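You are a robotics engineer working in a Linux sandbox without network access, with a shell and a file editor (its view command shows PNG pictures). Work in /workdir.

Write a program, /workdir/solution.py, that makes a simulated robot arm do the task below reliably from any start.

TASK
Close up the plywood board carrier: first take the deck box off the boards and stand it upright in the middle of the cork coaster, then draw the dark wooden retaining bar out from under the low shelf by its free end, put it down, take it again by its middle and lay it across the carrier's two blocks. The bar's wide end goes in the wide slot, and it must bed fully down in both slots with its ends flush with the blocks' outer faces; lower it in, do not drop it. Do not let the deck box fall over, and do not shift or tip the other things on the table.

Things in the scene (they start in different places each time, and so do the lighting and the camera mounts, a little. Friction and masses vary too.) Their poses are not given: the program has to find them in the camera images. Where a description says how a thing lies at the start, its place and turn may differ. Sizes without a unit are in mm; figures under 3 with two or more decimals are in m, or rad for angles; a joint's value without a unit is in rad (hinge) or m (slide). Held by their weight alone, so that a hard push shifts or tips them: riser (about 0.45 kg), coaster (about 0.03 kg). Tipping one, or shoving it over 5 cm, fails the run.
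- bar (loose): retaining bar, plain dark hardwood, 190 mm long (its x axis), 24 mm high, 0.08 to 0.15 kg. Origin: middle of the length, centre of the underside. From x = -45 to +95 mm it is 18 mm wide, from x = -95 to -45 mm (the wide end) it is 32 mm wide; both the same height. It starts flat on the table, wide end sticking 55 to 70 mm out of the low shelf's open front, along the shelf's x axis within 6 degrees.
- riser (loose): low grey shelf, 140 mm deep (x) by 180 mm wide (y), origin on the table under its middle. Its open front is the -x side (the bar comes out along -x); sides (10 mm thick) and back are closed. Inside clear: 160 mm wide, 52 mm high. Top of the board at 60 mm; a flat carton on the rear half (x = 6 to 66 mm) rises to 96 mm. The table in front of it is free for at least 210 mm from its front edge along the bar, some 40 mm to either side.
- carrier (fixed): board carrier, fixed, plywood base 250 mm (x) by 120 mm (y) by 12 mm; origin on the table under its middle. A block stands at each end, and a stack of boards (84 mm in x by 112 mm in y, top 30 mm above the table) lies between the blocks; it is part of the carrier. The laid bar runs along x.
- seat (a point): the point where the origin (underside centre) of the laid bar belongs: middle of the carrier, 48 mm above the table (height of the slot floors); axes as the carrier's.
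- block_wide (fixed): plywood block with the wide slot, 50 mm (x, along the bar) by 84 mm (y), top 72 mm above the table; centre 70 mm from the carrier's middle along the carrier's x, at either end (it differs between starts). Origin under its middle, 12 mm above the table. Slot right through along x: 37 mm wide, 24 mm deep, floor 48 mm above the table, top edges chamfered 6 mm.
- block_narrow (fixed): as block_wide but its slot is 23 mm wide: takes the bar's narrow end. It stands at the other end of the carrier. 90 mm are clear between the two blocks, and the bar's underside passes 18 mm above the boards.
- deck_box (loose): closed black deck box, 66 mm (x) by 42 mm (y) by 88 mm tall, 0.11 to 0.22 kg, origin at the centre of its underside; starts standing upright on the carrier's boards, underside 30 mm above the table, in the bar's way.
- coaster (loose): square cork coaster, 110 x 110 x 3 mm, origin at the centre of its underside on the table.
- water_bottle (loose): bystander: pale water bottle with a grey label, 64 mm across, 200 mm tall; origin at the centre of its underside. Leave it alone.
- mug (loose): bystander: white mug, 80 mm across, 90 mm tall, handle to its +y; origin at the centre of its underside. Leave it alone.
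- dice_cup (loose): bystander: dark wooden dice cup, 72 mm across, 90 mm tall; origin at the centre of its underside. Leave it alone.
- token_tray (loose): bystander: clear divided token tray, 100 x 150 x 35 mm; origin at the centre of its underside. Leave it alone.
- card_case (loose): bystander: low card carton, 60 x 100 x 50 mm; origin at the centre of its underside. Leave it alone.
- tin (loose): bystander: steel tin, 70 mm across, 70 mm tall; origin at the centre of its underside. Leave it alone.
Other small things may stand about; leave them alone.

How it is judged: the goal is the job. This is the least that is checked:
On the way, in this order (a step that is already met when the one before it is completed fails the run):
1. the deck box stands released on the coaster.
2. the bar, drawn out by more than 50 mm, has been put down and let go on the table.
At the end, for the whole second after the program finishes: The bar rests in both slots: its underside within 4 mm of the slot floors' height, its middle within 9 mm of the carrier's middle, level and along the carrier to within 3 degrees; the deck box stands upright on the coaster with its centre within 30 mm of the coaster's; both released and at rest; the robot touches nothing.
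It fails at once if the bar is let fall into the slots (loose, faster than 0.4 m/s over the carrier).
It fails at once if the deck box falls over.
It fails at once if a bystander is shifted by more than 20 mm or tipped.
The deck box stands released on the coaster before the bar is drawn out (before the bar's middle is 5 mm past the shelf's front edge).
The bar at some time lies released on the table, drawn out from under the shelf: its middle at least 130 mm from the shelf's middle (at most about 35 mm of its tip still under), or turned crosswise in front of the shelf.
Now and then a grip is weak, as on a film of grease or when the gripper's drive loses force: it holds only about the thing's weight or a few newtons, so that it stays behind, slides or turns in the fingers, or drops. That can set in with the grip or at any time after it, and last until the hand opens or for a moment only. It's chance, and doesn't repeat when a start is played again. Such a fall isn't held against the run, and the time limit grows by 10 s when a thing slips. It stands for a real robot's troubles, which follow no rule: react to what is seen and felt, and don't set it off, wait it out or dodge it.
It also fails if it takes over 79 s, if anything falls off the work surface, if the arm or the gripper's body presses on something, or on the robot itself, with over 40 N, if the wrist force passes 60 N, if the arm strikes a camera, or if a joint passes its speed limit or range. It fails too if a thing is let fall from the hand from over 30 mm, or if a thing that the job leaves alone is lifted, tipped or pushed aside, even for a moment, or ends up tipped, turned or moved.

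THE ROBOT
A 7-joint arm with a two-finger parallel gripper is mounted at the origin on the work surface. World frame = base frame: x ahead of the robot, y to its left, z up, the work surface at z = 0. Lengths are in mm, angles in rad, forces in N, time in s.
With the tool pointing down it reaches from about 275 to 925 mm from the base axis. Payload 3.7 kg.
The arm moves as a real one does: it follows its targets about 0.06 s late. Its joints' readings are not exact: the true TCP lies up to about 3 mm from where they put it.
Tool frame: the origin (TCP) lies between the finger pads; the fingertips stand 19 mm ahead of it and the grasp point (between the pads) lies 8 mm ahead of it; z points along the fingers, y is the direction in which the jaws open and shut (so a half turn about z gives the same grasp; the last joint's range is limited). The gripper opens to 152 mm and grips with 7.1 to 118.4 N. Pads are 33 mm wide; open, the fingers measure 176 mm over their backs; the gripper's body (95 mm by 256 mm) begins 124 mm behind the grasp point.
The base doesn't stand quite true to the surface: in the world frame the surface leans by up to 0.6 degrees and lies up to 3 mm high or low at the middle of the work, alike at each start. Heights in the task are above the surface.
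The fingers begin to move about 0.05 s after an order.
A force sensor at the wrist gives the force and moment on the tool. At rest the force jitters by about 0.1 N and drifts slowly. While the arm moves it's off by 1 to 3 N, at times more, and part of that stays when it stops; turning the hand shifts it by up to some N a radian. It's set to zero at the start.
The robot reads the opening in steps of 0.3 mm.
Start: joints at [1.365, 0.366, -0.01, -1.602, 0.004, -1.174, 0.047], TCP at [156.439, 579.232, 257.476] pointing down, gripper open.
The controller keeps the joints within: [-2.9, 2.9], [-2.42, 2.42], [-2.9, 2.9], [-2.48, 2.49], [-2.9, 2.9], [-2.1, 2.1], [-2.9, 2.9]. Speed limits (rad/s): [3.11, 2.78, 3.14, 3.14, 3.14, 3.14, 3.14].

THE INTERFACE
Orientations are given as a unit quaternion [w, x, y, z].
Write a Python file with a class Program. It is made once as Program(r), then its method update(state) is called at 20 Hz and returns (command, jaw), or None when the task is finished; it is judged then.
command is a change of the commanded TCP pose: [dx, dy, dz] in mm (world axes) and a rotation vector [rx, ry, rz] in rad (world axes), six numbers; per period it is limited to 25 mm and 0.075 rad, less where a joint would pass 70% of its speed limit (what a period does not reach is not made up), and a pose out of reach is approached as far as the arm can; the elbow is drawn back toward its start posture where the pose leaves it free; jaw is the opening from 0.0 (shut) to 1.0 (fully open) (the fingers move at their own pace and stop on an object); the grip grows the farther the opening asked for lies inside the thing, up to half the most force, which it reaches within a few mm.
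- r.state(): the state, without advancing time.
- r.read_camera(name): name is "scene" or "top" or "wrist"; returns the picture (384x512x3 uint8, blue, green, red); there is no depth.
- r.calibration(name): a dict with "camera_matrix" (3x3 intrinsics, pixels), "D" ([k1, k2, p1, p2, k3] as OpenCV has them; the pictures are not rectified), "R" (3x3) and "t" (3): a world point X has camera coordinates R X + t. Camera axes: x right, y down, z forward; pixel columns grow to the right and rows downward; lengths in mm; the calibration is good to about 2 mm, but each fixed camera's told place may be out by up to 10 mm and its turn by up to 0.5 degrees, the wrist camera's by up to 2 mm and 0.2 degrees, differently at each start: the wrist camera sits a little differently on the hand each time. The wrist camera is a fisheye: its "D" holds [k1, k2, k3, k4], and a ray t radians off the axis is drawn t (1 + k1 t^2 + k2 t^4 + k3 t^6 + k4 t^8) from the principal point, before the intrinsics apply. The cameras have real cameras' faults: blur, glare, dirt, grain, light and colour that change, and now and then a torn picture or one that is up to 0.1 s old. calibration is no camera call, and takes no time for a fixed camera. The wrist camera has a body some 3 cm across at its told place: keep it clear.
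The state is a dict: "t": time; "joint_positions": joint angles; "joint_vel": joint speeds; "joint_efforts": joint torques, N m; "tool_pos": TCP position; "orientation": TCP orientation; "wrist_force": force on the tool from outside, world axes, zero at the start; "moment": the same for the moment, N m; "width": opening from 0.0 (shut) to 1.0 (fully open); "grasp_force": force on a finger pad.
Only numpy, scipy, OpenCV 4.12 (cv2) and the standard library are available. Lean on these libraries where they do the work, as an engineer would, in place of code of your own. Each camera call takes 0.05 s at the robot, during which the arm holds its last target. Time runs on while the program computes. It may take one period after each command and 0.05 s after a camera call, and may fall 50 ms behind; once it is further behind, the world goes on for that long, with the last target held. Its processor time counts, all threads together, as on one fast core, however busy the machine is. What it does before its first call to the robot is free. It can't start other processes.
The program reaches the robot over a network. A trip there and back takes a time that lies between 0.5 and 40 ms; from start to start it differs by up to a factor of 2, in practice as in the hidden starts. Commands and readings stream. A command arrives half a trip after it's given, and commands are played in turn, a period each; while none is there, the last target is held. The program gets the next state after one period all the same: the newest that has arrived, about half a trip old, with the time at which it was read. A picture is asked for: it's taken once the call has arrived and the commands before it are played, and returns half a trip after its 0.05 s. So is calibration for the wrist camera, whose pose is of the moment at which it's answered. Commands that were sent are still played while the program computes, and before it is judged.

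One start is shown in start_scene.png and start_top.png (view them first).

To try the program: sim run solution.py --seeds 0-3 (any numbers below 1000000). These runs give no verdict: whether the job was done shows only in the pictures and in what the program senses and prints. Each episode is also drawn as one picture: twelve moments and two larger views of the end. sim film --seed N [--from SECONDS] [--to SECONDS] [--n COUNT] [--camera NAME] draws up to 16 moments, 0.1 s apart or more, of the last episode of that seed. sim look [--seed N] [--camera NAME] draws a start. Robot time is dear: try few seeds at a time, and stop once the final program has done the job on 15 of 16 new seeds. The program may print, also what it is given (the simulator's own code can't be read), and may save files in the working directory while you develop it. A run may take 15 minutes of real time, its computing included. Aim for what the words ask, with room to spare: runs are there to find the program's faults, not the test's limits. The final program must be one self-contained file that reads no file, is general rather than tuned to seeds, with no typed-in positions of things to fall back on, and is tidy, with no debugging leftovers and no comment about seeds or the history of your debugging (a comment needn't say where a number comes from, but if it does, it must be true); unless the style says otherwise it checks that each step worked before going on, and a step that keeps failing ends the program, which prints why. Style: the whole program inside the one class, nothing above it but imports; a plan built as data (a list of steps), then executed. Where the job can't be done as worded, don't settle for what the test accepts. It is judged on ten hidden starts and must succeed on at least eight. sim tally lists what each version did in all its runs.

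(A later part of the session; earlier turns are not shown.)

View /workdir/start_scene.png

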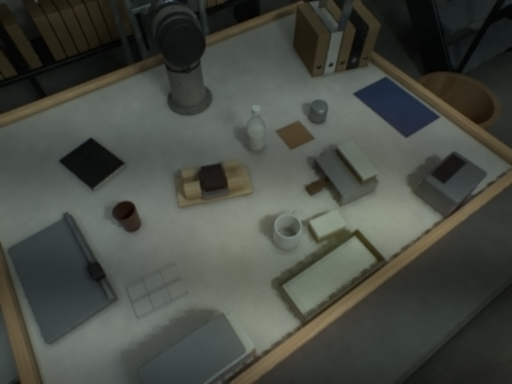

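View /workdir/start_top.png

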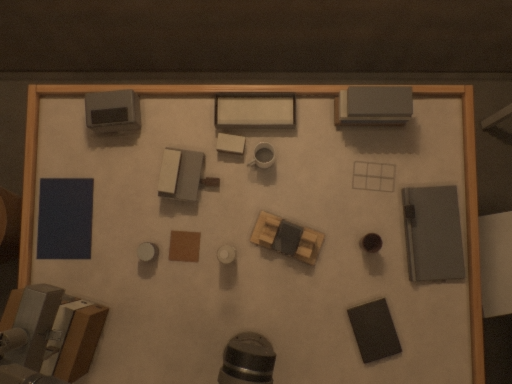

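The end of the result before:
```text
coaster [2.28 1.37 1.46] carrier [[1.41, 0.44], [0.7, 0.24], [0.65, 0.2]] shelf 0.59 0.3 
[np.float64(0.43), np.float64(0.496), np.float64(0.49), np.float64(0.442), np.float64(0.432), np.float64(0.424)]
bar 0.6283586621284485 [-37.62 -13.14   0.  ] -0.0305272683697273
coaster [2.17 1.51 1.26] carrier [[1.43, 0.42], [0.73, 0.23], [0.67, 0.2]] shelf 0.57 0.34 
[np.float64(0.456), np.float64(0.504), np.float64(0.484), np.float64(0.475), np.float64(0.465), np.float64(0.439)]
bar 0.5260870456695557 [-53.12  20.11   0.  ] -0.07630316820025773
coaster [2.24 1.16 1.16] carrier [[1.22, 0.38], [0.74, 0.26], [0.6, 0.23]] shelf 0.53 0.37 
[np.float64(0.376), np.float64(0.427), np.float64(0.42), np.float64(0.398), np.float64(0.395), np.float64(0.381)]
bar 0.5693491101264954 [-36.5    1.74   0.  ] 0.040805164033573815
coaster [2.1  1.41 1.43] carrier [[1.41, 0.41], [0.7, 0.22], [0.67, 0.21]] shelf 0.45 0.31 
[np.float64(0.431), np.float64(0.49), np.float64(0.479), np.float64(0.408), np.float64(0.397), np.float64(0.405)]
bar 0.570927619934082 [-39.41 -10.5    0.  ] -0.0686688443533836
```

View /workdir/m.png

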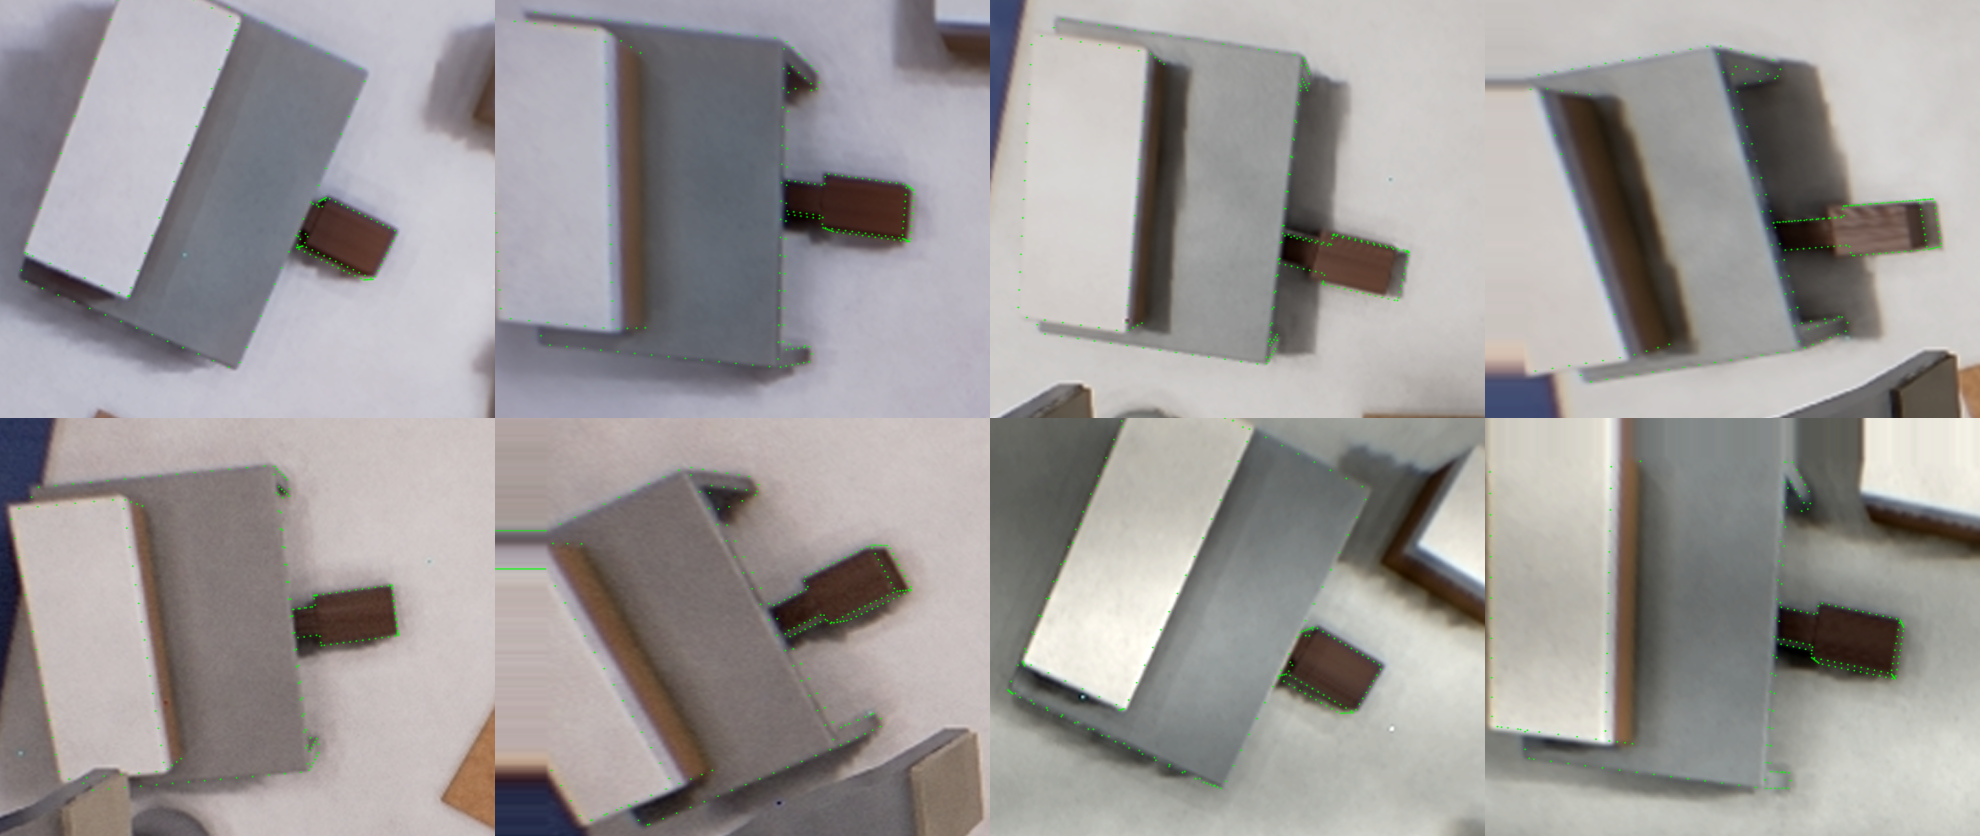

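```bash
cd /workdir; cat > solution.py <<'E'
import itertools
from types import SimpleNamespace

import cv2
import numpy as np
from scipy import ndimage, optimize
from scipy.spatial.transform import Rotation


class Program:
    """Stands the deck box on the coaster, draws the bar out and lays it in the carrier's slots.

    The fixed cameras find the things roughly; the wrist camera then fits edge models to them.
    A pose is (x, y, z, yaw, pitch, roll) in mm and rad. The hand's pose has zero pitch when it
    points down, and its yaw is that of the tool's x axis, the side on which the camera sits.
    """

    class Setback(Exception):
        """A step did not work."""

    # Shapes are lists of cuboids (x0, x1, y0, y1, z0, z1) in the thing's own frame.
    BAR = [(-95, -45, -16, 16, 0, 24), (-45, 95, -9, 9, 0, 24)]
    BOX = [(-33, 33, -21, 21, 0, 88)]
    COASTER = [(-55, 55, -55, 55, 0, 3)]
    SHELF = [(-70, 70, -90, -80, 0, 52), (-70, 70, 80, 90, 0, 52), (60, 70, -80, 80, 0, 52),
             (-70, 70, -90, 90, 52, 60), (6, 66, -75, 75, 60, 96)]
    # The carrier's wide slot is at -x, like the bar's wide end; a step stands for each chamfer.
    CARRIER = [(-125, 125, -60, 60, 0, 12), (-42, 42, -56, 56, 12, 30),
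               (-95, -45, -42, 42, 12, 48), (45, 95, -42, 42, 12, 48),
               (-95, -45, 18.5, 42, 48, 66), (-95, -45, -42, -18.5, 48, 66),
               (-95, -45, 24.5, 42, 66, 72), (-95, -45, -42, -24.5, 66, 72),
               (45, 95, 11.5, 42, 48, 66), (45, 95, -42, -11.5, 48, 66),
               (45, 95, 17.5, 42, 66, 72), (45, 95, -42, -17.5, 66, 72)]
    BOTTLE = [(0, 32), (128, 31), (148, 25), (168, 13), (200, 13)]   # (height, radius)
    SEAT = 48                 # height of the slot floors

    STROKE = 152
    REACH = (275, 925)
    WRIST_RANGE = 2.7         # of the hand's yaw about the direction in which the arm reaches
    BODY = (47.5, 128)        # half size of the gripper's body
    BODY_ABOVE_TCP = 116
    CAMERA_OFFSET = (74, -15, 0)
    TRAVEL_HEIGHT = 250       # of the TCP: the fingertips pass over the bottle
    CARRY_HEIGHT = 105        # of a carried thing's underside: passes over all but the bottle
    # Where the TCP holds a thing, in the thing's frame. The bar balances 12 mm off its middle.
    BOX_GRIP = (0, 0, 68)
    END_GRIP = (-76, 0, 24)
    MIDDLE_GRIP = (-11, 0, 24)

    PERIOD = 0.05
    TRIES = 4
    CELL = 4.0                # plan pictures: mm per pixel, corner and size
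    PLAN_ORIGIN = (100.0, -760.0)
    PLAN_SIZE = (220, 380)

    def __init__(self, r):
        self.r = r
        cv2.setNumThreads(1)
        # The bar is told from its own shadow by colour more than by brightness.
        self.models = {"bar": self.edge_model(self.BAR, 4, (0.3, 1.2)), "box": self.edge_model(self.BOX, 5),
                       "coaster": self.edge_model(self.COASTER, 8), "shelf": self.edge_model(self.SHELF, 10),
                       "carrier": self.edge_model(self.CARRIER, 8)}
        self.lenses = {}
        self.poses = {}       # latest pose of each thing
        self.views = []       # wrist pictures in which the things stand as they do now
        self.bottles = []     # the bottle's place, and any other place that looks nearly as much like it
        self.clutter = None   # plan picture of the distance to the nearest unknown thing
        self.held = None
        self.state = self.target = None
        self.opening = self.STROKE
        # Each step: its name, its action, and the step to go back to if it fails with nothing in the hand.
        self.plan = [
            ("survey the table", self.survey, "survey the table"),
            ("find the box", self.find_box, "find the box"),
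            ("take the box", self.take_box, "find the box"),
            ("stand the box on the coaster", self.stand_box, "find the box"),
            ("check the box", self.check_box, "find the box"),
            ("find the bar's end", self.find_bar_end, "find the bar's end"),
            ("take the bar's end", self.take_bar_end, "find the bar's end"),
            ("draw the bar out", self.draw_bar, "find the bar's end"),
            ("check the draw", self.check_draw, "take the bar's end"),
            ("find the bar", self.find_bar, "find the bar"),
            ("take the bar's middle", self.take_bar_middle, "find the bar"),
            ("lay the bar", self.lay_bar, "find the bar"),
            ("check the bar", self.check_bar, "find the bar"),
        ]
        self.commands = self.execute()

    def update(self, state):
        self.state = state
        if self.target is None:
            self.target = self.hand()
        command = next(self.commands, None)
        return None if command is None else (command, self.opening / self.STROKE)

    def execute(self):
        names = [name for name, _, _ in self.plan]
        failures = dict.fromkeys(names, 0)
        index = 0
        while index < len(self.plan):
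            name, action, fallback = self.plan[index]
            try:
                yield from action()
                index += 1
            except self.Setback as setback:
                failures[name] += 1
                print(f"{self.state['t']:.1f} s: could not {name}: {setback}")
                if failures[name] == self.TRIES:
                    print(f"Giving up: '{name}' failed {self.TRIES} times.")
                    return
                yield from self.back_off()
                if not self.held:
                    index = names.index(fallback)
        print(f"Done at {self.state['t']:.1f} s.")

    def require(self, condition, problem):
        if not condition:
            raise self.Setback(problem)

    # ---------------------------------------------------------------- steps

    def survey(self):
        """Find everything with the fixed cameras, then correct their places with the wrist camera."""
        fixed = [self.make_view(name, np.mean([self.r.read_camera(name) for _ in range(2)], 0),
                                self.r.calibration(name)) for name in ("top", "scene")]
        coaster = self.find_coaster(*fixed)
        carrier = self.find_carrier(fixed, coaster)
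        shelf, bar = self.find_shelf(fixed, [(carrier, 130), (coaster, 70)])
        bottles = self.find_bottles(fixed, [(carrier, 90), (coaster, 80), (shelf, 100)])

        yaw = self.nearest_yaw(carrier[3] + np.pi / 2, carrier, around=0)
        yield from self.move([self.target + self.pose(0, 0, 50)], settle=False)
        self.views = []
        yield from self.look_at(coaster, (yaw + self.target[3]) / 2, height=self.TRAVEL_HEIGHT + 40)
        yield from self.look_at(carrier, yaw)
        coaster_score, self.poses["coaster"] = self.fit("coaster", self.views, coaster, 36, 0.1, keep=1)
        carrier_score, self.poses["carrier"] = self.fit("carrier", self.views, carrier, 36, 0.08, keep=1)
        self.require(coaster_score > 0.35 and carrier_score > 0.25, "the coaster or the carrier is not in sight")

        shift = (self.poses["coaster"] - coaster + self.poses["carrier"] - carrier) * self.pose(0.5, 0.5)
        self.shift_view(fixed[0], shift[:3])
        self.poses.update(shelf=shelf + shift, bar=bar + shift, box=self.poses["carrier"] + self.pose(0, 0, 30))
        self.bottles = [bottle + shift[:2] for bottle in bottles]
        self.clutter = self.map_clutter(fixed[0])

    def find_box(self):
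        if not self.views:
            yield from self.look_twice(self.poses["box"])
        score, box = self.fit("box", self.views, self.poses["box"], 36, np.pi / 2, keep=3)
        self.require(score > 0.3, "the box is not in sight")
        self.poses["box"] = box

    def take_box(self):
        box = self.poses["box"]
        grip = self.choose_grip(box, self.BOX_GRIP)
        self.opening = 110
        yield from self.travel(grip + self.pose(0, 0, 75))
        self.take_picture()
        _, box = self.refine("box", self.views, box, free=(0, 1, 2, 3))
        self.poses["box"] = box
        self.measure_carrier()
        self.opening = 76
        yield from self.grasp("box", self.grip_pose(box, self.BOX_GRIP, grip[3]), 42)

    def stand_box(self):
        coaster = self.poses["coaster"]
        options = [self.pose(*coaster[:2], coaster[2] + 3 + self.BOX_GRIP[2], self.target[3] + turn)
                   for turn in self.span(np.pi / 2, 0.1)]
        goal = min(options, key=lambda hand: abs(hand[3] - self.target[3]) + 100 * (not self.wrist_allows(hand))
                   + 0.2 * max(0, 35 - self.body_gap(hand[None])[0]))
        self.require(self.body_gap(goal[None])[0] > 5, "the bottle stands too near the coaster")
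        yield from self.carry(goal)
        yield from self.set_down(goal[2])
        yield from self.release(76)

    def check_box(self):
        yield from self.look_twice(self.poses["box"], then=self.poses["bar"])
        score, box = self.fit("box", self.views, self.poses["box"], 12, 0.2)
        self.require(score > 0.35, "the box is not where it was put")
        self.poses["box"] = box
        self.require(np.linalg.norm((box - self.poses["coaster"])[:2]) < 15, "the box is off the coaster's middle")

    def find_bar_end(self):
        if not self.views:
            yield from self.look_twice(self.poses["bar"])
        score, shelf = self.fit("shelf", self.views, self.poses["shelf"], 15, 0.08)
        self.require(score > 0.25, "the shelf is not in sight")
        self.poses["shelf"] = shelf
        self.screen(["shelf", "box"])
        score, bar = self.fit("bar", self.views, self.poses["bar"], 18, 0.2)
        self.require(score > 0.25, "the bar is not in sight")
        self.poses["bar"] = bar

    def take_bar_end(self):
        yield from self.take_bar(self.END_GRIP, 32)

    def draw_bar(self):
        path = self.plan_draw()
        table = self.target[2]
        lift = self.pose(0, 0, 5)
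        yield from self.move([self.target + lift], speed=40, settle=False)
        yield from self.move([hand + lift for hand in path], speed=110, turn_speed=0.6)
        yield from self.set_down(table)
        yield from self.release(56)

    def check_draw(self):
        yield from self.look_twice(self.poses["bar"])
        self.screen(["shelf", "box"])
        score, bar = self.fit("bar", self.views, self.poses["bar"], 30, 0.2)
        self.require(score > 0.25, "the bar is not in sight")
        self.poses["bar"] = bar
        self.require(self.under_shelf(bar) < 0, "the bar is still under the shelf")

    def find_bar(self):
        if not self.views:
            yield from self.look_twice(self.poses["bar"])
            score, bar = self.fit("bar", self.views, self.poses["bar"], 30, 0.2)
            self.require(score > 0.25, "the bar is not in sight")
            self.poses["bar"] = bar

    def take_bar_middle(self):
        yield from self.take_bar(self.MIDDLE_GRIP, 18)

    def take_bar(self, point, width):
        grip = self.choose_grip(self.poses["bar"], point)
        self.opening = 90
        yield from self.travel(grip + self.pose(0, 0, 105))
        self.take_picture()
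        self.screen(["shelf", "box"])
        _, bar = self.refine("bar", self.views, self.poses["bar"], free=(0, 1, 2, 3))
        self.poses["bar"] = bar
        self.opening = width + 26
        yield from self.grasp("bar", self.grip_pose(bar, point, grip[3]), width)

    def lay_bar(self):
        carrier = self.poses["carrier"]
        goal = self.hand_for(carrier + self.pose(0, 0, self.SEAT))
        self.require(self.body_gap(goal[None])[0] > 5, "the bottle stands too near the carrier")
        yield from self.carry(goal)

        # Bar and carrier are measured in one picture, so the camera's own errors cancel.
        view = self.take_picture()
        score, bar = self.fit("bar", [view], self.held_pose(), 12, 0)
        self.require(score > 0.2, "the bar has moved in the fingers")
        view.screens = {"bar": bar}
        _, seen = self.refine("carrier", [view], carrier, free=(0, 1))
        goal = self.hand() + self.pose(*(seen - bar)[:2], 0, self.wrap(carrier[3] - bar[3]))
        goal[2] = self.hand_for(carrier + self.pose(0, 0, self.SEAT))[2]
        yield from self.move([goal + self.pose(0, 0, 30)], speed=80, exact=True)
        yield from self.set_down(goal[2], fast_until=None)
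        self.require(self.hand()[2] < goal[2] + 12, "the bar has not gone into the slots")
        yield from self.release(50)

    def check_bar(self):
        carrier = self.poses["carrier"]
        yield from self.look_twice(carrier)
        score, bar = self.fit("bar", self.views, carrier + self.pose(0, 0, self.SEAT), 15, 0.1, free=(0, 1, 2, 3, 4))
        self.poses["bar"] = bar
        self.screen(["bar"])
        _, carrier = self.refine("carrier", self.views, carrier, free=(0, 1, 2, 3))
        error = self.to_local(carrier, bar[:3]) - (0, 0, self.SEAT)
        self.require(score > 0.25 and (abs(error) < (5, 5, 6)).all() and abs(bar[4]) < 0.06,
                     "the bar does not lie bedded and flush in the slots")

    # ---------------------------------------------------------------- handling

    def grip_pose(self, thing, point, yaw):
        """The hand's pose for holding `thing` at `point`, with the yaw nearest to `yaw`."""
        return self.pose(*self.to_world(thing, point), yaw + self.wrap(thing[3] - yaw, np.pi))

    def choose_grip(self, thing, point):
        grip = self.grip_pose(thing, point, self.nearest_yaw(thing[3], thing, around=self.target[3]))
        self.require(self.body_gap(grip[None])[0] > 5, "the bottle is in the gripper's way")
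        return grip

    def grasp(self, name, grip, width):
        yield from self.move([grip + self.pose(0, 0, 55 if name == "box" else 70)], speed=150, settle=False)
        yield from self.move([grip + self.pose(0, 0, 8)], speed=120, exact=True)
        if (yield from self.descend(grip[2], 20)):
            yield from self.move([self.hand() + self.pose(0, 0, 3)], speed=30)
        self.views = []
        yield from self.move_jaws(width + 4, 70)
        yield from self.move_jaws(width - 15, 40)
        yield from self.wait(0.25)
        self.require(abs(self.width() - width) < 4 and self.state["grasp_force"] > 2,
                     f"the jaws shut to {self.width():.0f} mm instead of {width}")
        hand, thing = self.hand(), self.poses[name]
        offset = self.to_local(hand, thing[:3]) * (1, 0, 1)
        self.held = SimpleNamespace(name=name, width=self.width(), offset=offset,
                                    yaw=np.pi * round((thing[3] - hand[3]) / np.pi))

    def held_pose(self):
        hand = self.hand()
        return self.pose(*self.to_world(hand, self.held.offset), hand[3] + self.held.yaw)

    def hand_for(self, thing):
        """The hand's pose that brings the held thing to the pose `thing`."""
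        yaw = self.nearest_yaw(thing[3] - self.held.yaw, thing, around=self.target[3], period=2 * np.pi)
        return self.pose(*self.to_world(self.pose(*thing[:3], yaw), -self.held.offset), yaw)

    def carry(self, goal):
        """Lift the held thing and bring it above the hand pose `goal`."""
        path = self.plan_carry(goal)
        yield from self.move(path[:1], speed=130, settle=False)
        yield from self.move(path[1:], speed=220, turn_speed=1.1)

    def set_down(self, height, fast_until=7):
        """Lower the held thing until it rests, which should be with the TCP at `height`."""
        if fast_until and self.target[2] > height + fast_until:
            yield from self.move([np.r_[self.target[:2], height + fast_until, self.target[3:]]], speed=110, exact=True)
        touched = yield from self.descend(height - 8, 12)
        self.require(touched, "nothing bears the thing where it should rest")

    def release(self, opening):
        self.poses[self.held.name] = self.held_pose()
        self.held, self.views = None, []
        yield from self.move_jaws(self.width() + 4, 50)
        yield from self.move_jaws(opening, 150)
        yield from self.wait(0.1)

    def back_off(self):
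        """Take the load off the hand after a setback, and open it if it holds nothing."""
        yield from self.wait(0.2)
        if not self.held:
            self.views = []
            yield from self.move_jaws(max(self.opening, self.width() + 16), 150)
        yield from self.move([self.hand() + self.pose(0, 0, 5)], speed=60, guard=False)

    # ---------------------------------------------------------------- motion

    def hand(self):
        w, x, y, z = self.state["orientation"]
        upright = Rotation.from_quat([x, y, z, w]) * Rotation.from_euler("x", np.pi)
        pose = np.r_[self.state["tool_pos"], upright.as_euler("ZYX")]
        bearing = np.arctan2(pose[1], pose[0])
        pose[3] = bearing + self.wrap(pose[3] - bearing)
        return pose

    def width(self):
        return self.state["width"] * self.STROKE

    def wrist_allows(self, hand):
        return abs(hand[3] - np.arctan2(hand[1], hand[0])) < self.WRIST_RANGE

    def nearest_yaw(self, yaw, place, around, period=np.pi):
        """Of the yaws that equal `yaw` but for `period`, the one nearest `around` that the wrist allows."""
        bearing = np.arctan2(place[1], place[0])
        options = yaw + period * (round((bearing - yaw) / period) + np.arange(-2, 3))
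        return min(options, key=lambda option: abs(option - around)
                   + 100 * max(0, abs(option - bearing) - self.WRIST_RANGE))

    def step_to(self, pose):
        """One period's command; notices when the held thing has left the fingers."""
        turn = Rotation.from_euler("ZYX", pose[3:]) * Rotation.from_euler("ZYX", self.target[3:]).inv()
        command = np.r_[pose[:3] - self.target[:3], turn.as_rotvec()]
        self.target = pose.copy()
        yield command
        if self.held and self.width() < self.held.width - 5:
            name = self.held.name
            self.poses[name], self.held = self.held_pose(), None
            raise self.Setback(f"the {name} has slipped out of the fingers")

    def wait(self, seconds):
        for _ in range(round(seconds / self.PERIOD)):
            yield from self.step_to(self.target)

    def move_jaws(self, opening, speed):
        steps = int(abs(opening - self.opening) / speed / self.PERIOD) + 1
        for self.opening in np.linspace(self.opening, opening, steps + 1)[1:]:
            yield from self.step_to(self.target)

    def move(self, waypoints, speed=330, turn_speed=1.2, settle=True, exact=False, guard=True):
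        """Pass smoothly through hand poses; `exact` also removes the arm's remaining error."""
        knots = np.array([self.target, *waypoints])
        legs = np.diff(knots, axis=0)
        times = np.r_[0, np.cumsum(np.maximum(np.linalg.norm(legs[:, :3], axis=1) / speed,
                                              np.linalg.norm(legs[:, 3:], axis=1) / turn_speed) + 1e-6)]
        blend = 7 if speed > 140 else 4
        clock = np.arange(-blend // 2, times[-1] / self.PERIOD + blend // 2 + 1) * self.PERIOD
        track = np.transpose([np.interp(clock, times, column) for column in knots.T])
        for pose in ndimage.uniform_filter1d(track, blend, axis=0, mode="nearest")[1:]:
            yield from self.step_to(pose)
            self.require(not guard or np.linalg.norm(self.state["wrist_force"]) < 15, "the hand has run into something")
        if settle:
            yield from self.settle()
        if exact:
            error = (self.target - self.hand()) * self.pose(1, 1, 1, 1)
            yield from self.step_to(self.target + error)
            self.target -= error
            yield from self.wait(0.15)

    def settle(self):
        recent = []
        while len(recent) < 5 or (len(recent) < 16 and np.ptp(recent[-3:], axis=0).max() > 0.45):
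            yield from self.step_to(self.target)
            recent.append(self.hand()[:4] * (1, 1, 1, 200))

    def descend(self, lowest, speed):
        """Go down slowly until the hand feels support (True) or the TCP is at `lowest` (False)."""
        rest = np.array(self.state["wrist_force"])
        spare = 3
        while spare:
            pose = self.target.copy()
            pose[2] = max(lowest, pose[2] - speed * self.PERIOD)
            spare -= pose[2] == lowest
            yield from self.step_to(pose)
            if self.state["wrist_force"][2] - rest[2] > 4:
                yield from self.step_to(np.r_[self.target[:2], self.hand()[2], self.target[3:]])
                return True
        return False

    def travel(self, goal):
        """Bring the empty hand to `goal`, above the height of all things on the way."""
        start, end = self.target.copy(), goal.copy()
        straight = np.linspace(start, end, 12)
        if min(start[2], end[2]) >= 125 and self.hand_gap(straight).min() > 25:
            yield from self.move([goal])
            return
        for height in (145, self.TRAVEL_HEIGHT):
            start[2], end[2] = max(start[2], height), max(end[2], height)
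            if self.hand_gap(np.linspace(start, end, 12)).min() > 25:
                break
        if start[2] > self.target[2]:
            start[2] += 15
        yield from self.move([start, end, goal])

    def look_at(self, thing, yaw, height=TRAVEL_HEIGHT, aside=0):
        above = self.pose(*thing[:2], height, yaw)
        yield from self.travel(self.pose(*self.to_world(above, np.subtract((0, aside, 0), self.CAMERA_OFFSET)), yaw))
        self.take_picture()

    def look_twice(self, thing, then=None):
        """Two fresh wrist pictures from different places, for depth."""
        self.views = []
        yield from self.move([self.target + self.pose(0, 0, max(0, 125 - self.target[2]))], speed=200, settle=False)
        self.opening = 130
        yield from self.look_at(thing, self.target[3], aside=0 if then is not None else 40)
        if then is None:
            yield from self.look_at(thing, self.target[3], aside=-40)
        else:
            yield from self.look_at(self.pose(*self.to_world(then, (-90, 0, 0))),
                                    self.nearest_yaw(then[3], then, around=self.target[3]))

    # ---------------------------------------------------------------- clearance and paths

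    @staticmethod
    def gap_to_rectangle(points, centre, yaw, half_size):
        """Distance of points (x + iy) from a rectangle; negative inside."""
        local = (points - centre) * np.exp(-1j * yaw)
        dx, dy = abs(local.real) - half_size[0], abs(local.imag) - half_size[1]
        return np.hypot(np.maximum(dx, 0), np.maximum(dy, 0)) + np.minimum(np.maximum(dx, dy), 0)

    def gap_to_thing(self, points, name, solids):
        pose = self.poses[name]
        return np.min([self.gap_to_rectangle(points, complex(*self.to_world(pose, solid.mean(1))[:2]), pose[3],
                                             np.ptp(solid, axis=1) / 2)
                       for solid in self.models[name].solids[solids]], 0)

    def gap_to_clutter(self, points):
        cells = [(points.real - self.PLAN_ORIGIN[0]) / self.CELL, (points.imag - self.PLAN_ORIGIN[1]) / self.CELL]
        return ndimage.map_coordinates(self.clutter, cells, order=1, mode="nearest")

    def bottle_gap(self, poses, half_size, lowest):
        """Clearance from the bottle of a rectangle at each pose, whose underside is at `lowest`."""
        radius = np.interp(lowest - 10, *np.transpose(self.BOTTLE)) + 2
        gaps = [self.gap_to_rectangle(complex(*bottle), poses[..., 0] + 1j * poses[..., 1], poses[..., 3], half_size)
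                - radius for bottle in self.bottles]
        return np.where(lowest > self.BOTTLE[-1][0] + 15, 999, np.min(gaps, 0) if gaps else -999)

    def body_gap(self, hands):
        return self.bottle_gap(hands, self.BODY, hands[..., 2] + self.BODY_ABOVE_TCP)

    def hand_gap(self, hands):
        return np.minimum(self.body_gap(hands), self.bottle_gap(hands, (20, self.opening / 2 + 25), hands[..., 2] - 19))

    def under_shelf(self, bar):
        """How far the bar reaches in under the shelf; negative when it is clear."""
        outline = self.to_world(bar, self.models["bar"].points)
        return -self.gap_to_thing(outline[:, 0] + 1j * outline[:, 1], "shelf", slice(3, 4)).min()

    def plan_carry(self, goal):
        """Waypoints up, round the bottle and to above `goal`; over the bottle if there is no way round."""
        height = self.CARRY_HEIGHT - self.held.offset[2]
        start, end = self.target.copy(), goal.copy()
        start[2] = end[2] = height
        across = np.array([start[1] - end[1], end[0] - start[0]]) / (np.linalg.norm((end - start)[:2]) + 1)
        half_size = (110, 40) if self.held.name == "bar" else (36, 48)
        options = []
        for share, aside, turned in itertools.product((0.25, 0.5, 0.75), self.span(240, 20), (0.1, 0.5, 0.9)):
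            via = start + share * (end - start) + self.pose(*aside * across)
            via[3] = start[3] + turned * (end[3] - start[3])
            track = np.r_[np.linspace(start, via, 14), np.linspace(via, end, 14)]
            gaps = self.bottle_gap(track, half_size, self.CARRY_HEIGHT)
            wanted = np.minimum(45, min(gaps[0], gaps[-1]) - 3)
            duration = sum(max(np.linalg.norm(leg[:2]) / 220, abs(leg[3]) / 1.1) for leg in (via - start, end - via))
            radius = np.linalg.norm(track[:, :2], axis=1)
            if gaps.min() > 10 and radius.min() > self.REACH[0] + 60 and radius.max() < self.REACH[1] - 100:
                crowding = np.mean(self.gap_to_clutter(track[:, 0] + 1j * track[:, 1]) < half_size[0])
                options.append((duration + 0.15 * max(0, wanted - gaps.min()) + 3 * crowding, via))
        if options:
            return [start, min(options, key=lambda option: option[0])[1], end]
        over = self.pose(0, 0, self.BOTTLE[-1][0] + 30 - self.CARRY_HEIGHT)
        return [start + over, end + over, end]

    def plan_draw(self):
        """Hand waypoints that bring the bar clear of the shelf: straight out, or swung past what is in the way."""
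        shelf, bar, hand = self.poses["shelf"], self.held_pose(), self.target
        grip = -np.linalg.norm(self.held.offset[:2])
        pull, aside, turn = self.grid([0, 25, 50], self.span(100, 20), self.span(1.5, 0.15)).T
        start, heading = complex(*hand[:2]), np.exp(1j * bar[3])
        tip = self.to_local(shelf, self.to_world(bar, (95, 0, 0)))[1]
        tail = complex(*shelf[:2]) + np.exp(1j * shelf[3]) * (-82 - 12 * abs(np.sin(turn)) + 1j * (tip + aside))
        via, end = start - pull * heading, tail - (95 - grip) * heading * np.exp(1j * turn)
        share = np.linspace(0, 1, 13)
        places = np.c_[(start + via) / 2, via[:, None] + (end - via)[:, None] * share]
        turns = turn[:, None] * np.r_[0, share]

        def swept(points, steps=slice(None)):
            return places[:, steps, None] + (heading * np.exp(1j * turns[:, steps, None])) * np.array(points)

        def hands(points, turns):
            return np.stack(np.broadcast_arrays(points.real, points.imag, hand[2], hand[3] + turns), -1)

        wood = swept([x - grip + side * (16j if x <= -45 else 9j)
                      for x in (-95, -70, -45, -20, 5, 30, 50, 70, 95) for side in (1, -1)])
        finger = np.array([x + y for x in (17, -17) for y in (42j, -42j)])
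        middle = self.MIDDLE_GRIP[0] - grip
        fingers = np.c_[swept(finger, slice(2, None)).reshape(len(turn), -1), swept(finger + middle, slice(-1, None))[:, 0]]
        both = np.c_[wood.reshape(len(turn), -1), fingers]
        track = np.concatenate([hands(places, turns), hands(swept([middle], slice(-1, None))[..., 0], turns[:, -1:])], 1)
        gaps = np.min([self.gap_to_thing(wood, "shelf", slice(0, 3)).min((1, 2)),
                       self.gap_to_thing(fingers, "shelf", slice(3, 4)).min(1),
                       self.gap_to_thing(both, "coaster", slice(1)).min(1) + 6,
                       self.gap_to_thing(both, "carrier", slice(1)).min(1),
                       *(abs(both - complex(*bottle)).min(1) - 45 for bottle in self.bottles),
                       self.body_gap(track).min(1) - 8], 0)
        crowding = np.maximum(0, 15 - self.gap_to_clutter(both))
        cost = (np.maximum(0, 18 - gaps) + 0.3 * crowding.max(1) + 3 * crowding.mean(1) + 3 * abs(turn) + 0.02 * abs(aside)
                + 100 * (gaps < 4) + 100 * (abs(hand[3] + turn - np.angle(end)) > self.WRIST_RANGE))
        best = cost.argmin()
        self.require(cost[best] < 100, "there is no room to draw the bar out")
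        return [self.pose(via[best].real, via[best].imag, hand[2], hand[3]),
                self.pose(end[best].real, end[best].imag, hand[2], hand[3] + turn[best])]

    def map_clutter(self, top):
        """Distance to whatever shows edges from above, other than the known things and the bar's lane."""
        points = self.plan_points()
        pixels = self.project(top, np.c_[points, np.full(len(points), 25)]).reshape(*self.PLAN_SIZE, 2)
        edges = np.linalg.norm(cv2.remap(top.gradients[0], pixels, None, cv2.INTER_LINEAR), axis=2)
        busy = cv2.blur(edges, (3, 3)) > 0.02 + 1.5 * np.median(edges[40:180, 70:310])
        places, bar = (points @ [1, 1j]).reshape(self.PLAN_SIZE), self.poses["bar"]
        busy &= self.gap_to_rectangle(places, complex(*self.to_world(bar, (-135, 0, 0))[:2]), bar[3], (110, 42)) > 0
        for name, solid in (("coaster", 0), ("carrier", 0), ("shelf", 3)):
            busy &= self.gap_to_thing(places, name, slice(solid, solid + 1)) > 16
        return ndimage.distance_transform_edt(~ndimage.binary_closing(busy, iterations=3)) * self.CELL

    # ---------------------------------------------------------------- geometry

    @staticmethod
    def pose(x, y, z=0.0, yaw=0.0, pitch=0.0, roll=0.0):
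        return np.array([x, y, z, yaw, pitch, roll], float)

    @staticmethod
    def axes(pose):
        return Rotation.from_euler("ZYX", pose[3:]).as_matrix()

    def to_world(self, pose, points):
        return np.asarray(points, float) @ self.axes(pose).T + pose[:3]

    def to_local(self, pose, points):
        return (np.asarray(points, float) - pose[:3]) @ self.axes(pose)

    @staticmethod
    def wrap(angle, period=2 * np.pi):
        return (angle + period / 2) % period - period / 2

    @staticmethod
    def grid(*ranges):
        return np.stack(np.meshgrid(*ranges, indexing="ij"), -1).reshape(-1, len(ranges))

    @staticmethod
    def span(half, step):
        n = int(half / step + 1e-6)
        return step * np.arange(-n, n + 1.0)

    @staticmethod
    def edge_model(shape, spacing, gains=(1, 1)):
        """Points along a shape's convex edges, their directions, and the weights of brightness and warmth."""
        solids = np.array(shape, float).reshape(-1, 3, 2)
        points, tangents = [], []
        for solid, axis in itertools.product(solids, range(3)):
            a, b = (axis + 1) % 3, (axis + 2) % 3
            n = max(1, round(np.ptp(solid[axis]) / spacing))
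            along = solid[axis, 0] + (np.arange(n) + 0.5) / n * np.ptp(solid[axis])
            around = np.zeros((4, 3))
            around[:, [a, b]] = list(itertools.product((-0.2, 0.2), repeat=2))
            for u, v, s in itertools.product(solid[a], solid[b], along):
                point = np.zeros(3)
                point[[axis, a, b]] = s, u, v
                probes = (point + around)[:, None]
                if ((probes > solids[..., 0]) & (probes < solids[..., 1])).all(2).any(1).sum() == 1:
                    points.append(point)
                    tangents.append(np.eye(3)[axis])
        return SimpleNamespace(solids=solids, points=np.array(points), tangents=np.array(tangents), gains=gains)

    def hidden(self, points, eye, name, pose):
        """Which world points the thing `name` at `pose` hides from `eye`."""
        solids = self.models[name].solids + [0.2, -0.2]
        start = self.to_local(pose, points)
        ray = self.to_local(pose, eye) - start + 1e-9
        low = (solids[:, None, :, 0] - start) / ray
        high = (solids[:, None, :, 1] - start) / ray
        enter, leave = np.minimum(low, high).max(2), np.maximum(low, high).min(2)
        return ((enter < leave) & (leave > 0)).any(0)

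    # ---------------------------------------------------------------- pictures and model fitting

    def make_view(self, name, image, cal):
        """A rectified picture: log brightness and warmth (red over blue), and their gradients."""
        if name not in self.lenses:
            lens, distortion = np.array(cal["camera_matrix"], float), np.array(cal["D"], float)
            pinhole, size, rectifier = lens.copy(), (512, 384), cv2.initUndistortRectifyMap
            if name == "wrist":
                pinhole[:2, 2] += 64, 28
                size, rectifier = (640, 312), cv2.fisheye.initUndistortRectifyMap
            self.lenses[name] = pinhole, rectifier(lens, distortion, np.eye(3), pinhole, size, cv2.CV_32FC1)
        pinhole, (map_u, map_v) = self.lenses[name]
        image = cv2.remap(np.float32(image), map_u, map_v, cv2.INTER_CUBIC, borderMode=cv2.BORDER_REPLICATE)
        middle = image[100:280:4, 100:-100:4].reshape(-1, 3)
        table = middle[np.argsort(middle[:, 1])[len(middle) // 2:len(middle) * 9 // 10]].mean(0)
        log = np.log(np.maximum(image, 0) / np.maximum(table, 1) + 0.08)
        tone = cv2.transform(log, np.float32([[0.25, 0.5, 0.25], [-1, 0, 1]]))
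        gradients = []
        for sigma in (0.8, 1.8):
            smooth = cv2.GaussianBlur(tone, None, sigma)
            gradients.append(cv2.merge([cv2.Sobel(smooth, -1, *order, scale=(0.6 + sigma / 2) / 8)
                                        for order in ((1, 0), (0, 1))]))
        last_row = 256 if name == "wrist" else 380     # the gripper's body fills the rest
        usable = np.uint8((map_u > 3) & (map_u < 508) & (map_v > 3) & (map_v < last_row))
        turn, shift = np.array(cal["R"], float), np.array(cal["t"], float).ravel()
        return SimpleNamespace(tone=tone, gradients=gradients, usable=usable, eye=-turn.T @ shift,
                               matrix=pinhole @ np.c_[turn, shift], screens={})

    def take_picture(self):
        """Add a wrist picture, with the fingers masked out, to the current views."""
        view = self.make_view("wrist", self.r.read_camera("wrist"), self.r.calibration("wrist"))
        for side in (1, -1):
            corners = [(x, side * (self.width() / 2 + y), z) for x in (-19, 19)
                       for y, z in ((-2, -21), (14, -21), (-2, 22), (28, 50), (10, 100), (28, 100))]
            outline = cv2.convexHull(np.int32(self.project(view, self.to_world(self.hand(), corners))))
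            cv2.fillConvexPoly(view.usable, outline, 0)
        self.views.append(view)
        return view

    def screen(self, names):
        """Tell the current views which things may hide others."""
        for view in self.views:
            view.screens = {name: self.poses[name] for name in names}

    @staticmethod
    def project(view, points):
        rays = points @ view.matrix[:, :3].T + view.matrix[:, 3]
        return np.float32(rays[..., :2] / rays[..., 2:])

    def normals(self, view, points, tangents):
        along = self.project(view, points + tangents) - self.project(view, points)
        return along[..., ::-1] * np.float32([1, -1]) / (np.linalg.norm(along, axis=-1, keepdims=True) + 1e-9)

    @staticmethod
    def edge_strength(view, pixels, normals, coarse, gains=(1, 1)):
        """How clearly (0 to 1) the picture has an edge with the given normal at each pixel."""
        g = cv2.remap(view.gradients[coarse], pixels, None, cv2.INTER_LINEAR) * np.float32(gains * 2)
        nu, nv = normals[..., 0], normals[..., 1]
        across = cv2.magnitude(g[..., 0] * nu + g[..., 2] * nv, g[..., 1] * nu + g[..., 3] * nv)
        along = cv2.magnitude(g[..., 0] * nv - g[..., 2] * nu, g[..., 1] * nv - g[..., 3] * nu)
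        strength = np.maximum(across - along, 0)
        return strength / (strength + 0.06) * cv2.remap(view.usable, pixels, None, cv2.INTER_NEAREST)

    def visible_edges(self, name, pose, view):
        """The model's edge points that the view shows, and their normals in the picture."""
        model = self.models[name]
        points = self.to_world(pose, model.points)
        shown = cv2.remap(view.usable, self.project(view, points)[None], None, cv2.INTER_NEAREST)[0] > 0
        for other, where in {**view.screens, name: pose}.items():
            shown &= ~self.hidden(points, view.eye, other, where)
        return model.points[shown], self.normals(view, points[shown], model.tangents[shown] @ self.axes(pose).T)

    def search(self, name, views, guess, shifts, turns, keep=1):
        """The best few (score, pose) among `guess` shifted along its own axes and turned."""
        offsets = np.c_[shifts, np.zeros(len(shifts))] @ self.axes(self.pose(0, 0, 0, guess[3])).T
        found = []
        for turn in turns:
            pose = guess + self.pose(0, 0, 0, turn)
            total, count = np.zeros(len(offsets)), 1
            for view in views:
                points, normals = (part[::2] for part in self.visible_edges(name, pose, view))
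                if len(points):
                    pixels = self.project(view, self.to_world(pose, points) + offsets[:, None])
                    total += self.edge_strength(view, pixels, normals, True, self.models[name].gains).sum(1)
                    count += len(points)
            best = total.argmax()
            found.append((total[best] / count, pose + self.pose(*offsets[best])))
        scores = np.array([score for score, _ in found])
        peaks = np.flatnonzero(scores == ndimage.maximum_filter1d(scores, 3))
        return [found[i] for i in peaks[np.argsort(-scores[peaks])][:keep]]

    def refine(self, name, views, guess, free=(0, 1, 3)):
        """Score and pose after adjusting the `free` parts of a guess so that model and pictures agree."""
        free, gains = list(free), self.models[name].gains
        unit = np.array([1, 1, 1, 0.012, 0.012, 0.03])[free]
        pose, score = guess.copy(), 0.0
        for coarse in (True, False):
            edges = [(view, *self.visible_edges(name, pose, view)) for view in views]
            edges = [edge for edge in edges if len(edge[1])]
            count = sum(len(edge[1]) for edge in edges)
            if count < 20:
                return 0.0, guess

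            def misfit(change):
                trial = pose.copy()
                trial[free] += change * unit
                turn = self.axes(trial)
                return -sum(self.edge_strength(view, self.project(view, points @ turn.T + trial[:3])[None],
                                               normals, coarse, gains).sum() for view, points, normals in edges) / count

            simplex = np.vstack([np.zeros(len(free)), np.eye(len(free)) * (2.0 if coarse else 0.8)])
            result = optimize.minimize(misfit, simplex[0], method="Nelder-Mead", options=dict(
                initial_simplex=simplex, xatol=0.4 if coarse else 0.1, fatol=1.0, maxfev=120))
            pose[free] += result.x * unit
            score = -result.fun
        return score, pose

    def fit(self, name, views, guess, reach, swing, free=(0, 1, 3), keep=2):
        """Score and pose of a thing that is within `reach` mm and `swing` rad of a guess."""
        shifts = self.grid(self.span(reach, 3), self.span(reach, 3))
        turns = self.span(swing, 4.5 / np.abs(self.models[name].points[:, :2]).max())
        rough = self.search(name, views, guess, shifts, turns, keep)
        return max((self.refine(name, views, pose, free) for _, pose in rough), key=lambda fit: fit[0])

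    def measure_carrier(self):
        """Fit the carrier both ways round, which tells the wide slot from the narrow one."""
        self.screen(["box"])
        fits = [self.refine("carrier", self.views, self.poses["carrier"] + self.pose(0, 0, 0, turn), free=(0, 1, 2, 3))
                for turn in (0, np.pi)]
        self.poses["carrier"] = max(fits, key=lambda fit: fit[0])[1]

    # ---------------------------------------------------------------- the fixed cameras

    def plan_points(self):
        return self.grid(*(origin + self.CELL * np.arange(n) for origin, n in zip(self.PLAN_ORIGIN, self.PLAN_SIZE)))

    def plan_view(self, view, height):
        """Darkness and warmth against the table nearby, on a level plane; rows run along x."""
        points = self.plan_points()
        pixels = self.project(view, np.c_[points, np.full(len(points), height)]).reshape(*self.PLAN_SIZE, 2)
        plan = cv2.remap(view.tone, pixels, None, cv2.INTER_LINEAR, borderMode=cv2.BORDER_REPLICATE)
        plan -= cv2.resize(ndimage.median_filter(plan[::8, ::8], size=(11, 11, 1)), self.PLAN_SIZE[::-1])
        return -plan[..., 0], plan[..., 1]

    def open_places(self, taken):
        """Which plan points are within reach and outside the circles (pose, radius) in `taken`."""
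        points = self.plan_points()
        radius = np.linalg.norm(points, axis=1)
        free = (radius > self.REACH[0]) & (radius < self.REACH[1])
        for centre, size in taken:
            free &= np.linalg.norm(points - centre[:2], axis=1) > size
        return free

    def peaks(self, scores, count):
        """Indices of the highest plan points, well apart."""
        points, scores, found = self.plan_points(), scores.copy(), []
        for _ in range(count):
            found.append(scores.argmax())
            scores[np.linalg.norm(points - points[found[-1]], axis=1) < 50] = -1
        return found

    def match_patch(self, layers, half_size, step, count, taken=()):
        """The best few (score, pose) of a rectangle that stands out from its surroundings.

        Each layer is a plan picture and the range of |x| within the rectangle where it should be high."""
        n = int((np.hypot(*half_size) + 20) / self.CELL)
        cells = self.grid(self.span(n, 1), self.span(n, 1)) * self.CELL
        turns = np.arange(0, np.pi / 2 if half_size[0] == half_size[1] else np.pi, step)
        maps = np.zeros((len(turns), np.prod(self.PLAN_SIZE)), np.float32)
        for response, turn in zip(maps, turns):
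            local = np.abs(cells @ self.axes(self.pose(0, 0, 0, turn))[:2, :2])
            for image, (start, end) in layers:
                inside = (local[:, 0] >= start) & (local[:, 0] < end) & (local[:, 1] < half_size[1])
                rim = (local < np.add(half_size, 18)).all(1) & ~inside
                kernel = (inside / inside.sum() - rim / rim.sum()).reshape(2 * n + 1, -1)
                response += cv2.filter2D(image, -1, np.float32(kernel)).ravel()
        points, scores = self.plan_points(), np.where(self.open_places(taken), maps.max(0), -1)
        return [(scores[i], self.pose(*points[i], 0, turns[maps[:, i].argmax()])) for i in self.peaks(scores, count)]

    @staticmethod
    def shift_view(view, shift):
        """Correct a camera's told place by `shift`."""
        view.eye = view.eye + shift
        view.matrix[:, 3] -= view.matrix[:, :3] @ shift

    def find_coaster(self, top, scene):
        """The warm square on which both fixed cameras agree; it also brings them into line."""
        options = []
        warmth = np.clip((self.plan_view(top, 3)[1] - 0.05) / 0.25, 0, 1)
        for weight, guess in self.match_patch([(warmth, (0, 55))], (55, 55), 0.17, 3):
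            above = self.fit("coaster", [top], guess, 6, 0.1, keep=1)
            aside = self.fit("coaster", [scene], guess, 45, 0.1, keep=1)
            options.append((weight + above[0] + aside[0], above[1], aside[1]))
        _, above, aside = max(options, key=lambda option: option[0])
        self.shift_view(scene, (above - aside)[:3])
        return above

    def find_carrier(self, views, coaster):
        """The rectangle with two warm ends and a dark middle."""
        darkness, warmth = self.plan_view(views[0], 25)
        layers = [(np.clip((warmth - 0.05) / 0.25, 0, 1), (45, 125)), (np.clip(darkness - warmth, 0, 0.8), (0, 42))]
        shifts = self.grid(self.span(12, 4), self.span(12, 4))
        options = [(weight, *self.search("carrier", views, guess, shifts, self.span(0.12, 0.04))[0])
                   for weight, guess in self.match_patch(layers, (125, 60), 0.13, 2, [(coaster, 100)])]
        return self.refine("carrier", views, max(options, key=lambda option: option[0] + 2 * option[1])[2])[1]

    def find_shelf(self, views, taken):
        """The shelf and the bar: a dark brown stub with the shelf's outline behind it."""
        brown = np.mean([np.clip(darkness / 0.6, 0, 1) * np.clip(warmth / 0.25, 0, 1)
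                         for darkness, warmth in (self.plan_view(view, 15) for view in views)], 0)
        shifts, options = self.grid(self.span(15, 5), self.span(55, 5)), []
        for weight, stub in self.match_patch([(brown, (0, 27))], (27, 16), 0.26, 5, taken):
            for turn in np.r_[self.span(0.4, 0.1), np.pi + self.span(0.4, 0.1)]:
                guess = stub + self.pose(0, 0, 0, turn)
                guess[:3] = self.to_world(guess, (102, 0, 0))
                score, shelf = self.search("shelf", views, guess, shifts, [0])[0]
                options.append((score + 0.2 * weight, shelf, stub))
        _, shelf, stub = max(options, key=lambda option: option[0])
        shelf = self.refine("shelf", views, shelf)[1]
        bar = self.pose(*stub[:2], 0, shelf[3])
        bar[:3] = self.to_world(bar, (67, 0, 0))
        return shelf, bar

    def bottle_outline(self, view, places, grow, steep):
        """How well the bottle's outline, widened by `grow`, fits a view at each place.

        From above the outline is the rims of body and cap; from the side it is the flanks."""
        sight = (places - view.eye[:2]) @ [1, 1j]
        side = 1j * (sight / abs(sight))[:, None]
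        if steep:
            ring = side * np.exp(2j * np.pi * np.arange(16) / 16)
            rim, height = np.c_[(31 + grow) * ring, 14 * ring[:, ::2]], np.repeat([115, 200], [16, 8])
            along, rise = 1j * rim / abs(rim), 0
        else:
            height = np.tile([25, 45, 65, 85, 105, 125, 140, 152, 164, 180, 190, 198], 2)
            below, at, above = (np.repeat([1, -1], 12) * (np.interp(height + dz, *np.transpose(self.BOTTLE)) + grow)
                                for dz in (-4, 0, 4))
            rim, along, rise = side * at, side * (above - below) / 8, 1
        points = np.stack(np.broadcast_arrays(places[:, :1] + rim.real, places[:, 1:] + rim.imag, height), -1)
        tangents = np.stack(np.broadcast_arrays(along.real, along.imag, rise), -1)
        strength = self.edge_strength(view, self.project(view, points), self.normals(view, points, tangents), False)
        return np.minimum(strength / 0.2, 1).mean(1)

    def find_bottles(self, views, taken):
        """Pale things with the bottle's outline in both fixed cameras and no edges just outside it."""
        places = self.plan_points()
        darkness = cv2.blur(self.plan_view(views[0], 115)[0], (11, 11)).ravel()
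        near = ~self.open_places([(centre, size + 250) for centre, size in taken])
        free = self.open_places([*taken, (self.target, 130)]) & near & (darkness < 0.3)
        scores = np.zeros(len(places), np.float32)
        for view, steep in zip(views, (True, False)):
            fits = np.zeros_like(scores)
            for part in np.array_split(np.flatnonzero(free), 3):
                fits[part] = (self.bottle_outline(view, places[part], 0, steep)
                              - 0.6 * self.bottle_outline(view, places[part], 13, steep))
            fits = cv2.dilate(fits.reshape(self.PLAN_SIZE), np.ones((3, 3)))
            scores += cv2.GaussianBlur(fits, None, 0.8).ravel()
            free &= cv2.dilate(fits, np.ones((5, 5))).ravel() > 0.3
        return [places[i] for i in self.peaks(scores, 3) if scores[i] > scores.max() - 0.1]
E
cat > devtail.py <<'E'


import pickle as _pk, time as _tm
_Base = Program
class Program(_Base):
    class _R:
        def __init__(s, r, o): s.r, s.o = r, o
        def __getattr__(s, n): return getattr(s.r, n)
    def __init__(self, r):
        self.L = dict(ticks=[], views=[], fits=[], steps=[], plans=[])
        self.file = f'/workdir/runs/{_tm.time():.3f}.pkl'
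        self._depth = 0
        super().__init__(r)
        np.set_printoptions(precision=2, suppress=True, linewidth=200)
        def wrap(n, a):
            def g():
                self.L['steps'].append((self.state['t'], n))
                yield from a()
            return g
        self.plan = [(n, wrap(n, a), f) for n, a, f in self.plan]
        print(self.file)
    def make_view(self, name, image, cal):
        v = super().make_view(name, image, cal)
        v.id = len(self.L['views'])
        self.L['views'].append((name, np.uint8(image), cal, dict(self.state)))
        return v
    def _rec(self, kind, f, name, views, guess, *a, **k):
        self._depth += 1
        res = f(name, views, guess, *a, **k)
        self._depth -= 1
        if not self._depth and self.L['views'][views[0].id][0] == 'wrist':
            self.L['fits'].append(dict(t=self.state['t'], kind=kind, name=name, views=[v.id for v in views], screens=[dict(v.screens) for v in views], guess=guess.copy(), a=a, k=k, score=res[0], pose=res[1].copy()))
        return res
    def fit(self, *a, **k): return self._rec('fit', super().fit, *a, **k)
    def refine(self, *a, **k): return self._rec('refine', super().refine, *a, **k)
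    def plan_draw(self):
        p = super().plan_draw(); self.L['plans'].append(('draw', self.target.copy(), p, dict(self.poses))); return p
    def plan_carry(self, *a):
        p = super().plan_carry(*a); self.L['plans'].append(('carry', self.target.copy(), p, dict(self.poses))); return p
    def update(self, state):
        try:
            out = super().update(state)
        except Exception:
            import traceback; print(traceback.format_exc()); out = None
        self.L['ticks'].append((dict(state), self.target.copy(), self.opening, self.held and self.held.name))
        if out is None or len(self.L['ticks']) % 100 == 0 or (self.held and abs(state['wrist_force']).max() > 30):
            self.L.update(poses=self.poses, bottles=self.bottles, clutter=self.clutter)
            _pk.dump(self.L, open(self.file, 'wb'))
        return out
E
mkdir -p runs; cat > go.sh <<'E'
cat solution.py devtail.py $2 > dev.py; sim run dev.py --seeds $1
E
cat > rep.py <<'E'
import pickle,glob,sys,numpy as np
np.set_printoptions(precision=2,suppress=True,linewidth=200)
def load(k):
    fs=sorted(glob.glob('runs/*.pkl'))
    return pickle.load(open(fs[int(k)] if len(k)<5 else [f for f in fs if k in f][0],'rb'))
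if __name__=='__main__':
    L=load(sys.argv[1])
    if len(sys.argv)>2:
        for st,tg,op,h in L['ticks']:
            if float(sys.argv[2])<=st['t']<=float(sys.argv[3]): print(f"{st['t']:.2f}",st['tool_pos'],st['tool_pos']-tg[:3],'F',st['wrist_force'],'M',st['moment'],f"w {st['width']*152:.1f}/{op:.0f} g {st['grasp_force']:.1f}",h)
    else:
        ev=[(t,n) for t,n in L['steps']]+[(f['t'],f"     {f['kind']} {f['name']} v{f['views']} {f['score']:.3f} {f['pose']} d {f['pose']-f['guess']}") for f in L['fits']]
        for t,n in sorted(ev,key=lambda e:e[0]): print(f'{t:.1f}',n)
        print(L['bottles']); 
        for p in L['plans']: print(p[0],p[1][:4],[x[:4] for x in p[2]])
E
sh go.sh 0-0; python3 rep.py -1
```

```text
seed 0: stopped at 39.69 s: the force at the wrist passed 60 N (39.69 s, 1.22 s of it while the program computed)
  peaks (forces smoothed over 0.04 s; joint_speed as a share of its limit): {'wrist_N': 63.41, 'joint_speed': 0.33}
  printed:
    /workdir/runs/1799224228.948.pkl
    12.4 s: could not stand the box on the coaster: the hand has run into something
    33.1 s: could not draw the bar out: nothing bears the thing where it should rest
    36.2 s: could not draw the bar out: nothing bears the thing where it should rest
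seed 0 drawn, picture: /workdir/pics/film_17_0.png
1 run
0.0 survey the table
6.2 find the box
6.2 take the box
6.2      fit coaster v[2, 3] 0.581 [353.9  290.63   0.     0.12   0.     0.  ] d [-7.94 -4.61  0.    0.02  0.    0.  ]
6.2      fit carrier v[2, 3] 0.330 [ 450.04 -248.04    0.      1.17    0.      0.  ] d [-6.65 -0.15  0.    0.02  0.    0.  ]
6.2      fit box v[2, 3] 0.460 [ 441.86 -251.35   30.      1.32    0.      0.  ] d [-8.18 -3.31  0.    0.14  0.    0.  ]
8.8      refine box v[2, 3, 4] 0.456 [ 442.68 -250.41   28.94    1.3     0.      0.  ] d [ 0.82  0.94 -1.06 -0.02  0.    0.  ]
8.8      refine carrier v[2, 3, 4] 0.358 [ 451.07 -247.18   -1.97    1.17    0.      0.  ] d [ 1.04  0.86 -1.97  0.    0.    0.  ]
8.8      refine carrier v[2, 3, 4] 0.327 [ 451.23 -247.42   -2.39    4.32    0.      0.  ] d [ 1.19  0.62 -2.39  0.    0.    0.  ]
12.3 stand the box on the coaster
13.4 stand the box on the coaster
21.4 check the box
25.1 find the bar's end
25.1 take the bar's end
25.1      fit box v[5, 6] 0.501 [356.31 292.67   4.81   1.3    0.     0.  ] d [1.8  0.34 0.   0.01 0.   0.  ]
25.1      fit shelf v[5, 6] 0.431 [578.74 415.9    0.     1.68   0.     0.  ] d [ 0.85 -1.98  0.    0.    0.    0.  ]
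25.1      fit bar v[5, 6] 0.454 [565.91 381.54   0.     1.73   0.     0.  ] d [-3.46 -6.68  0.    0.05  0.    0.  ]
26.2      refine bar v[5, 6, 7] 0.460 [564.4  381.01   3.88   1.73   0.     0.  ] d [-1.51 -0.52  3.88 -0.    0.    0.  ]
29.8 draw the bar out
34.2 draw the bar out
37.0 draw the bar out
[array([448.71,  29.62])]
carry [ 442.68 -250.41   96.94   -1.84] [array([ 442.68, -250.41,  175.03,   -1.84]), array([634.69,  58.9 , 175.03,  -1.84]), array([353.9 , 290.63, 175.03,  -1.84])]
carry [ 443.33 -252.23  103.98   -1.84] [array([ 443.33, -252.23,  175.03,   -1.84]), array([634.99,  58.14, 175.03,  -1.84]), array([353.9 , 290.63, 175.03,  -1.84])]
draw [576.36 305.96  27.88  -1.41] [array([584.27, 256.59,  27.88,  -1.41]), array([593.  , 163.16,  27.88,  -1.41])]
draw [593.64 163.67  26.4   -1.41] [array([593.64, 163.67,  26.4 ,  -1.41]), array([594.14, 163.3 ,  26.4 ,  -1.41])]
draw [595.62 164.32  25.24  -1.41] [array([595.62, 164.32,  25.24,  -1.41]), array([593.83, 163.26,  25.24,  -1.41])]
```

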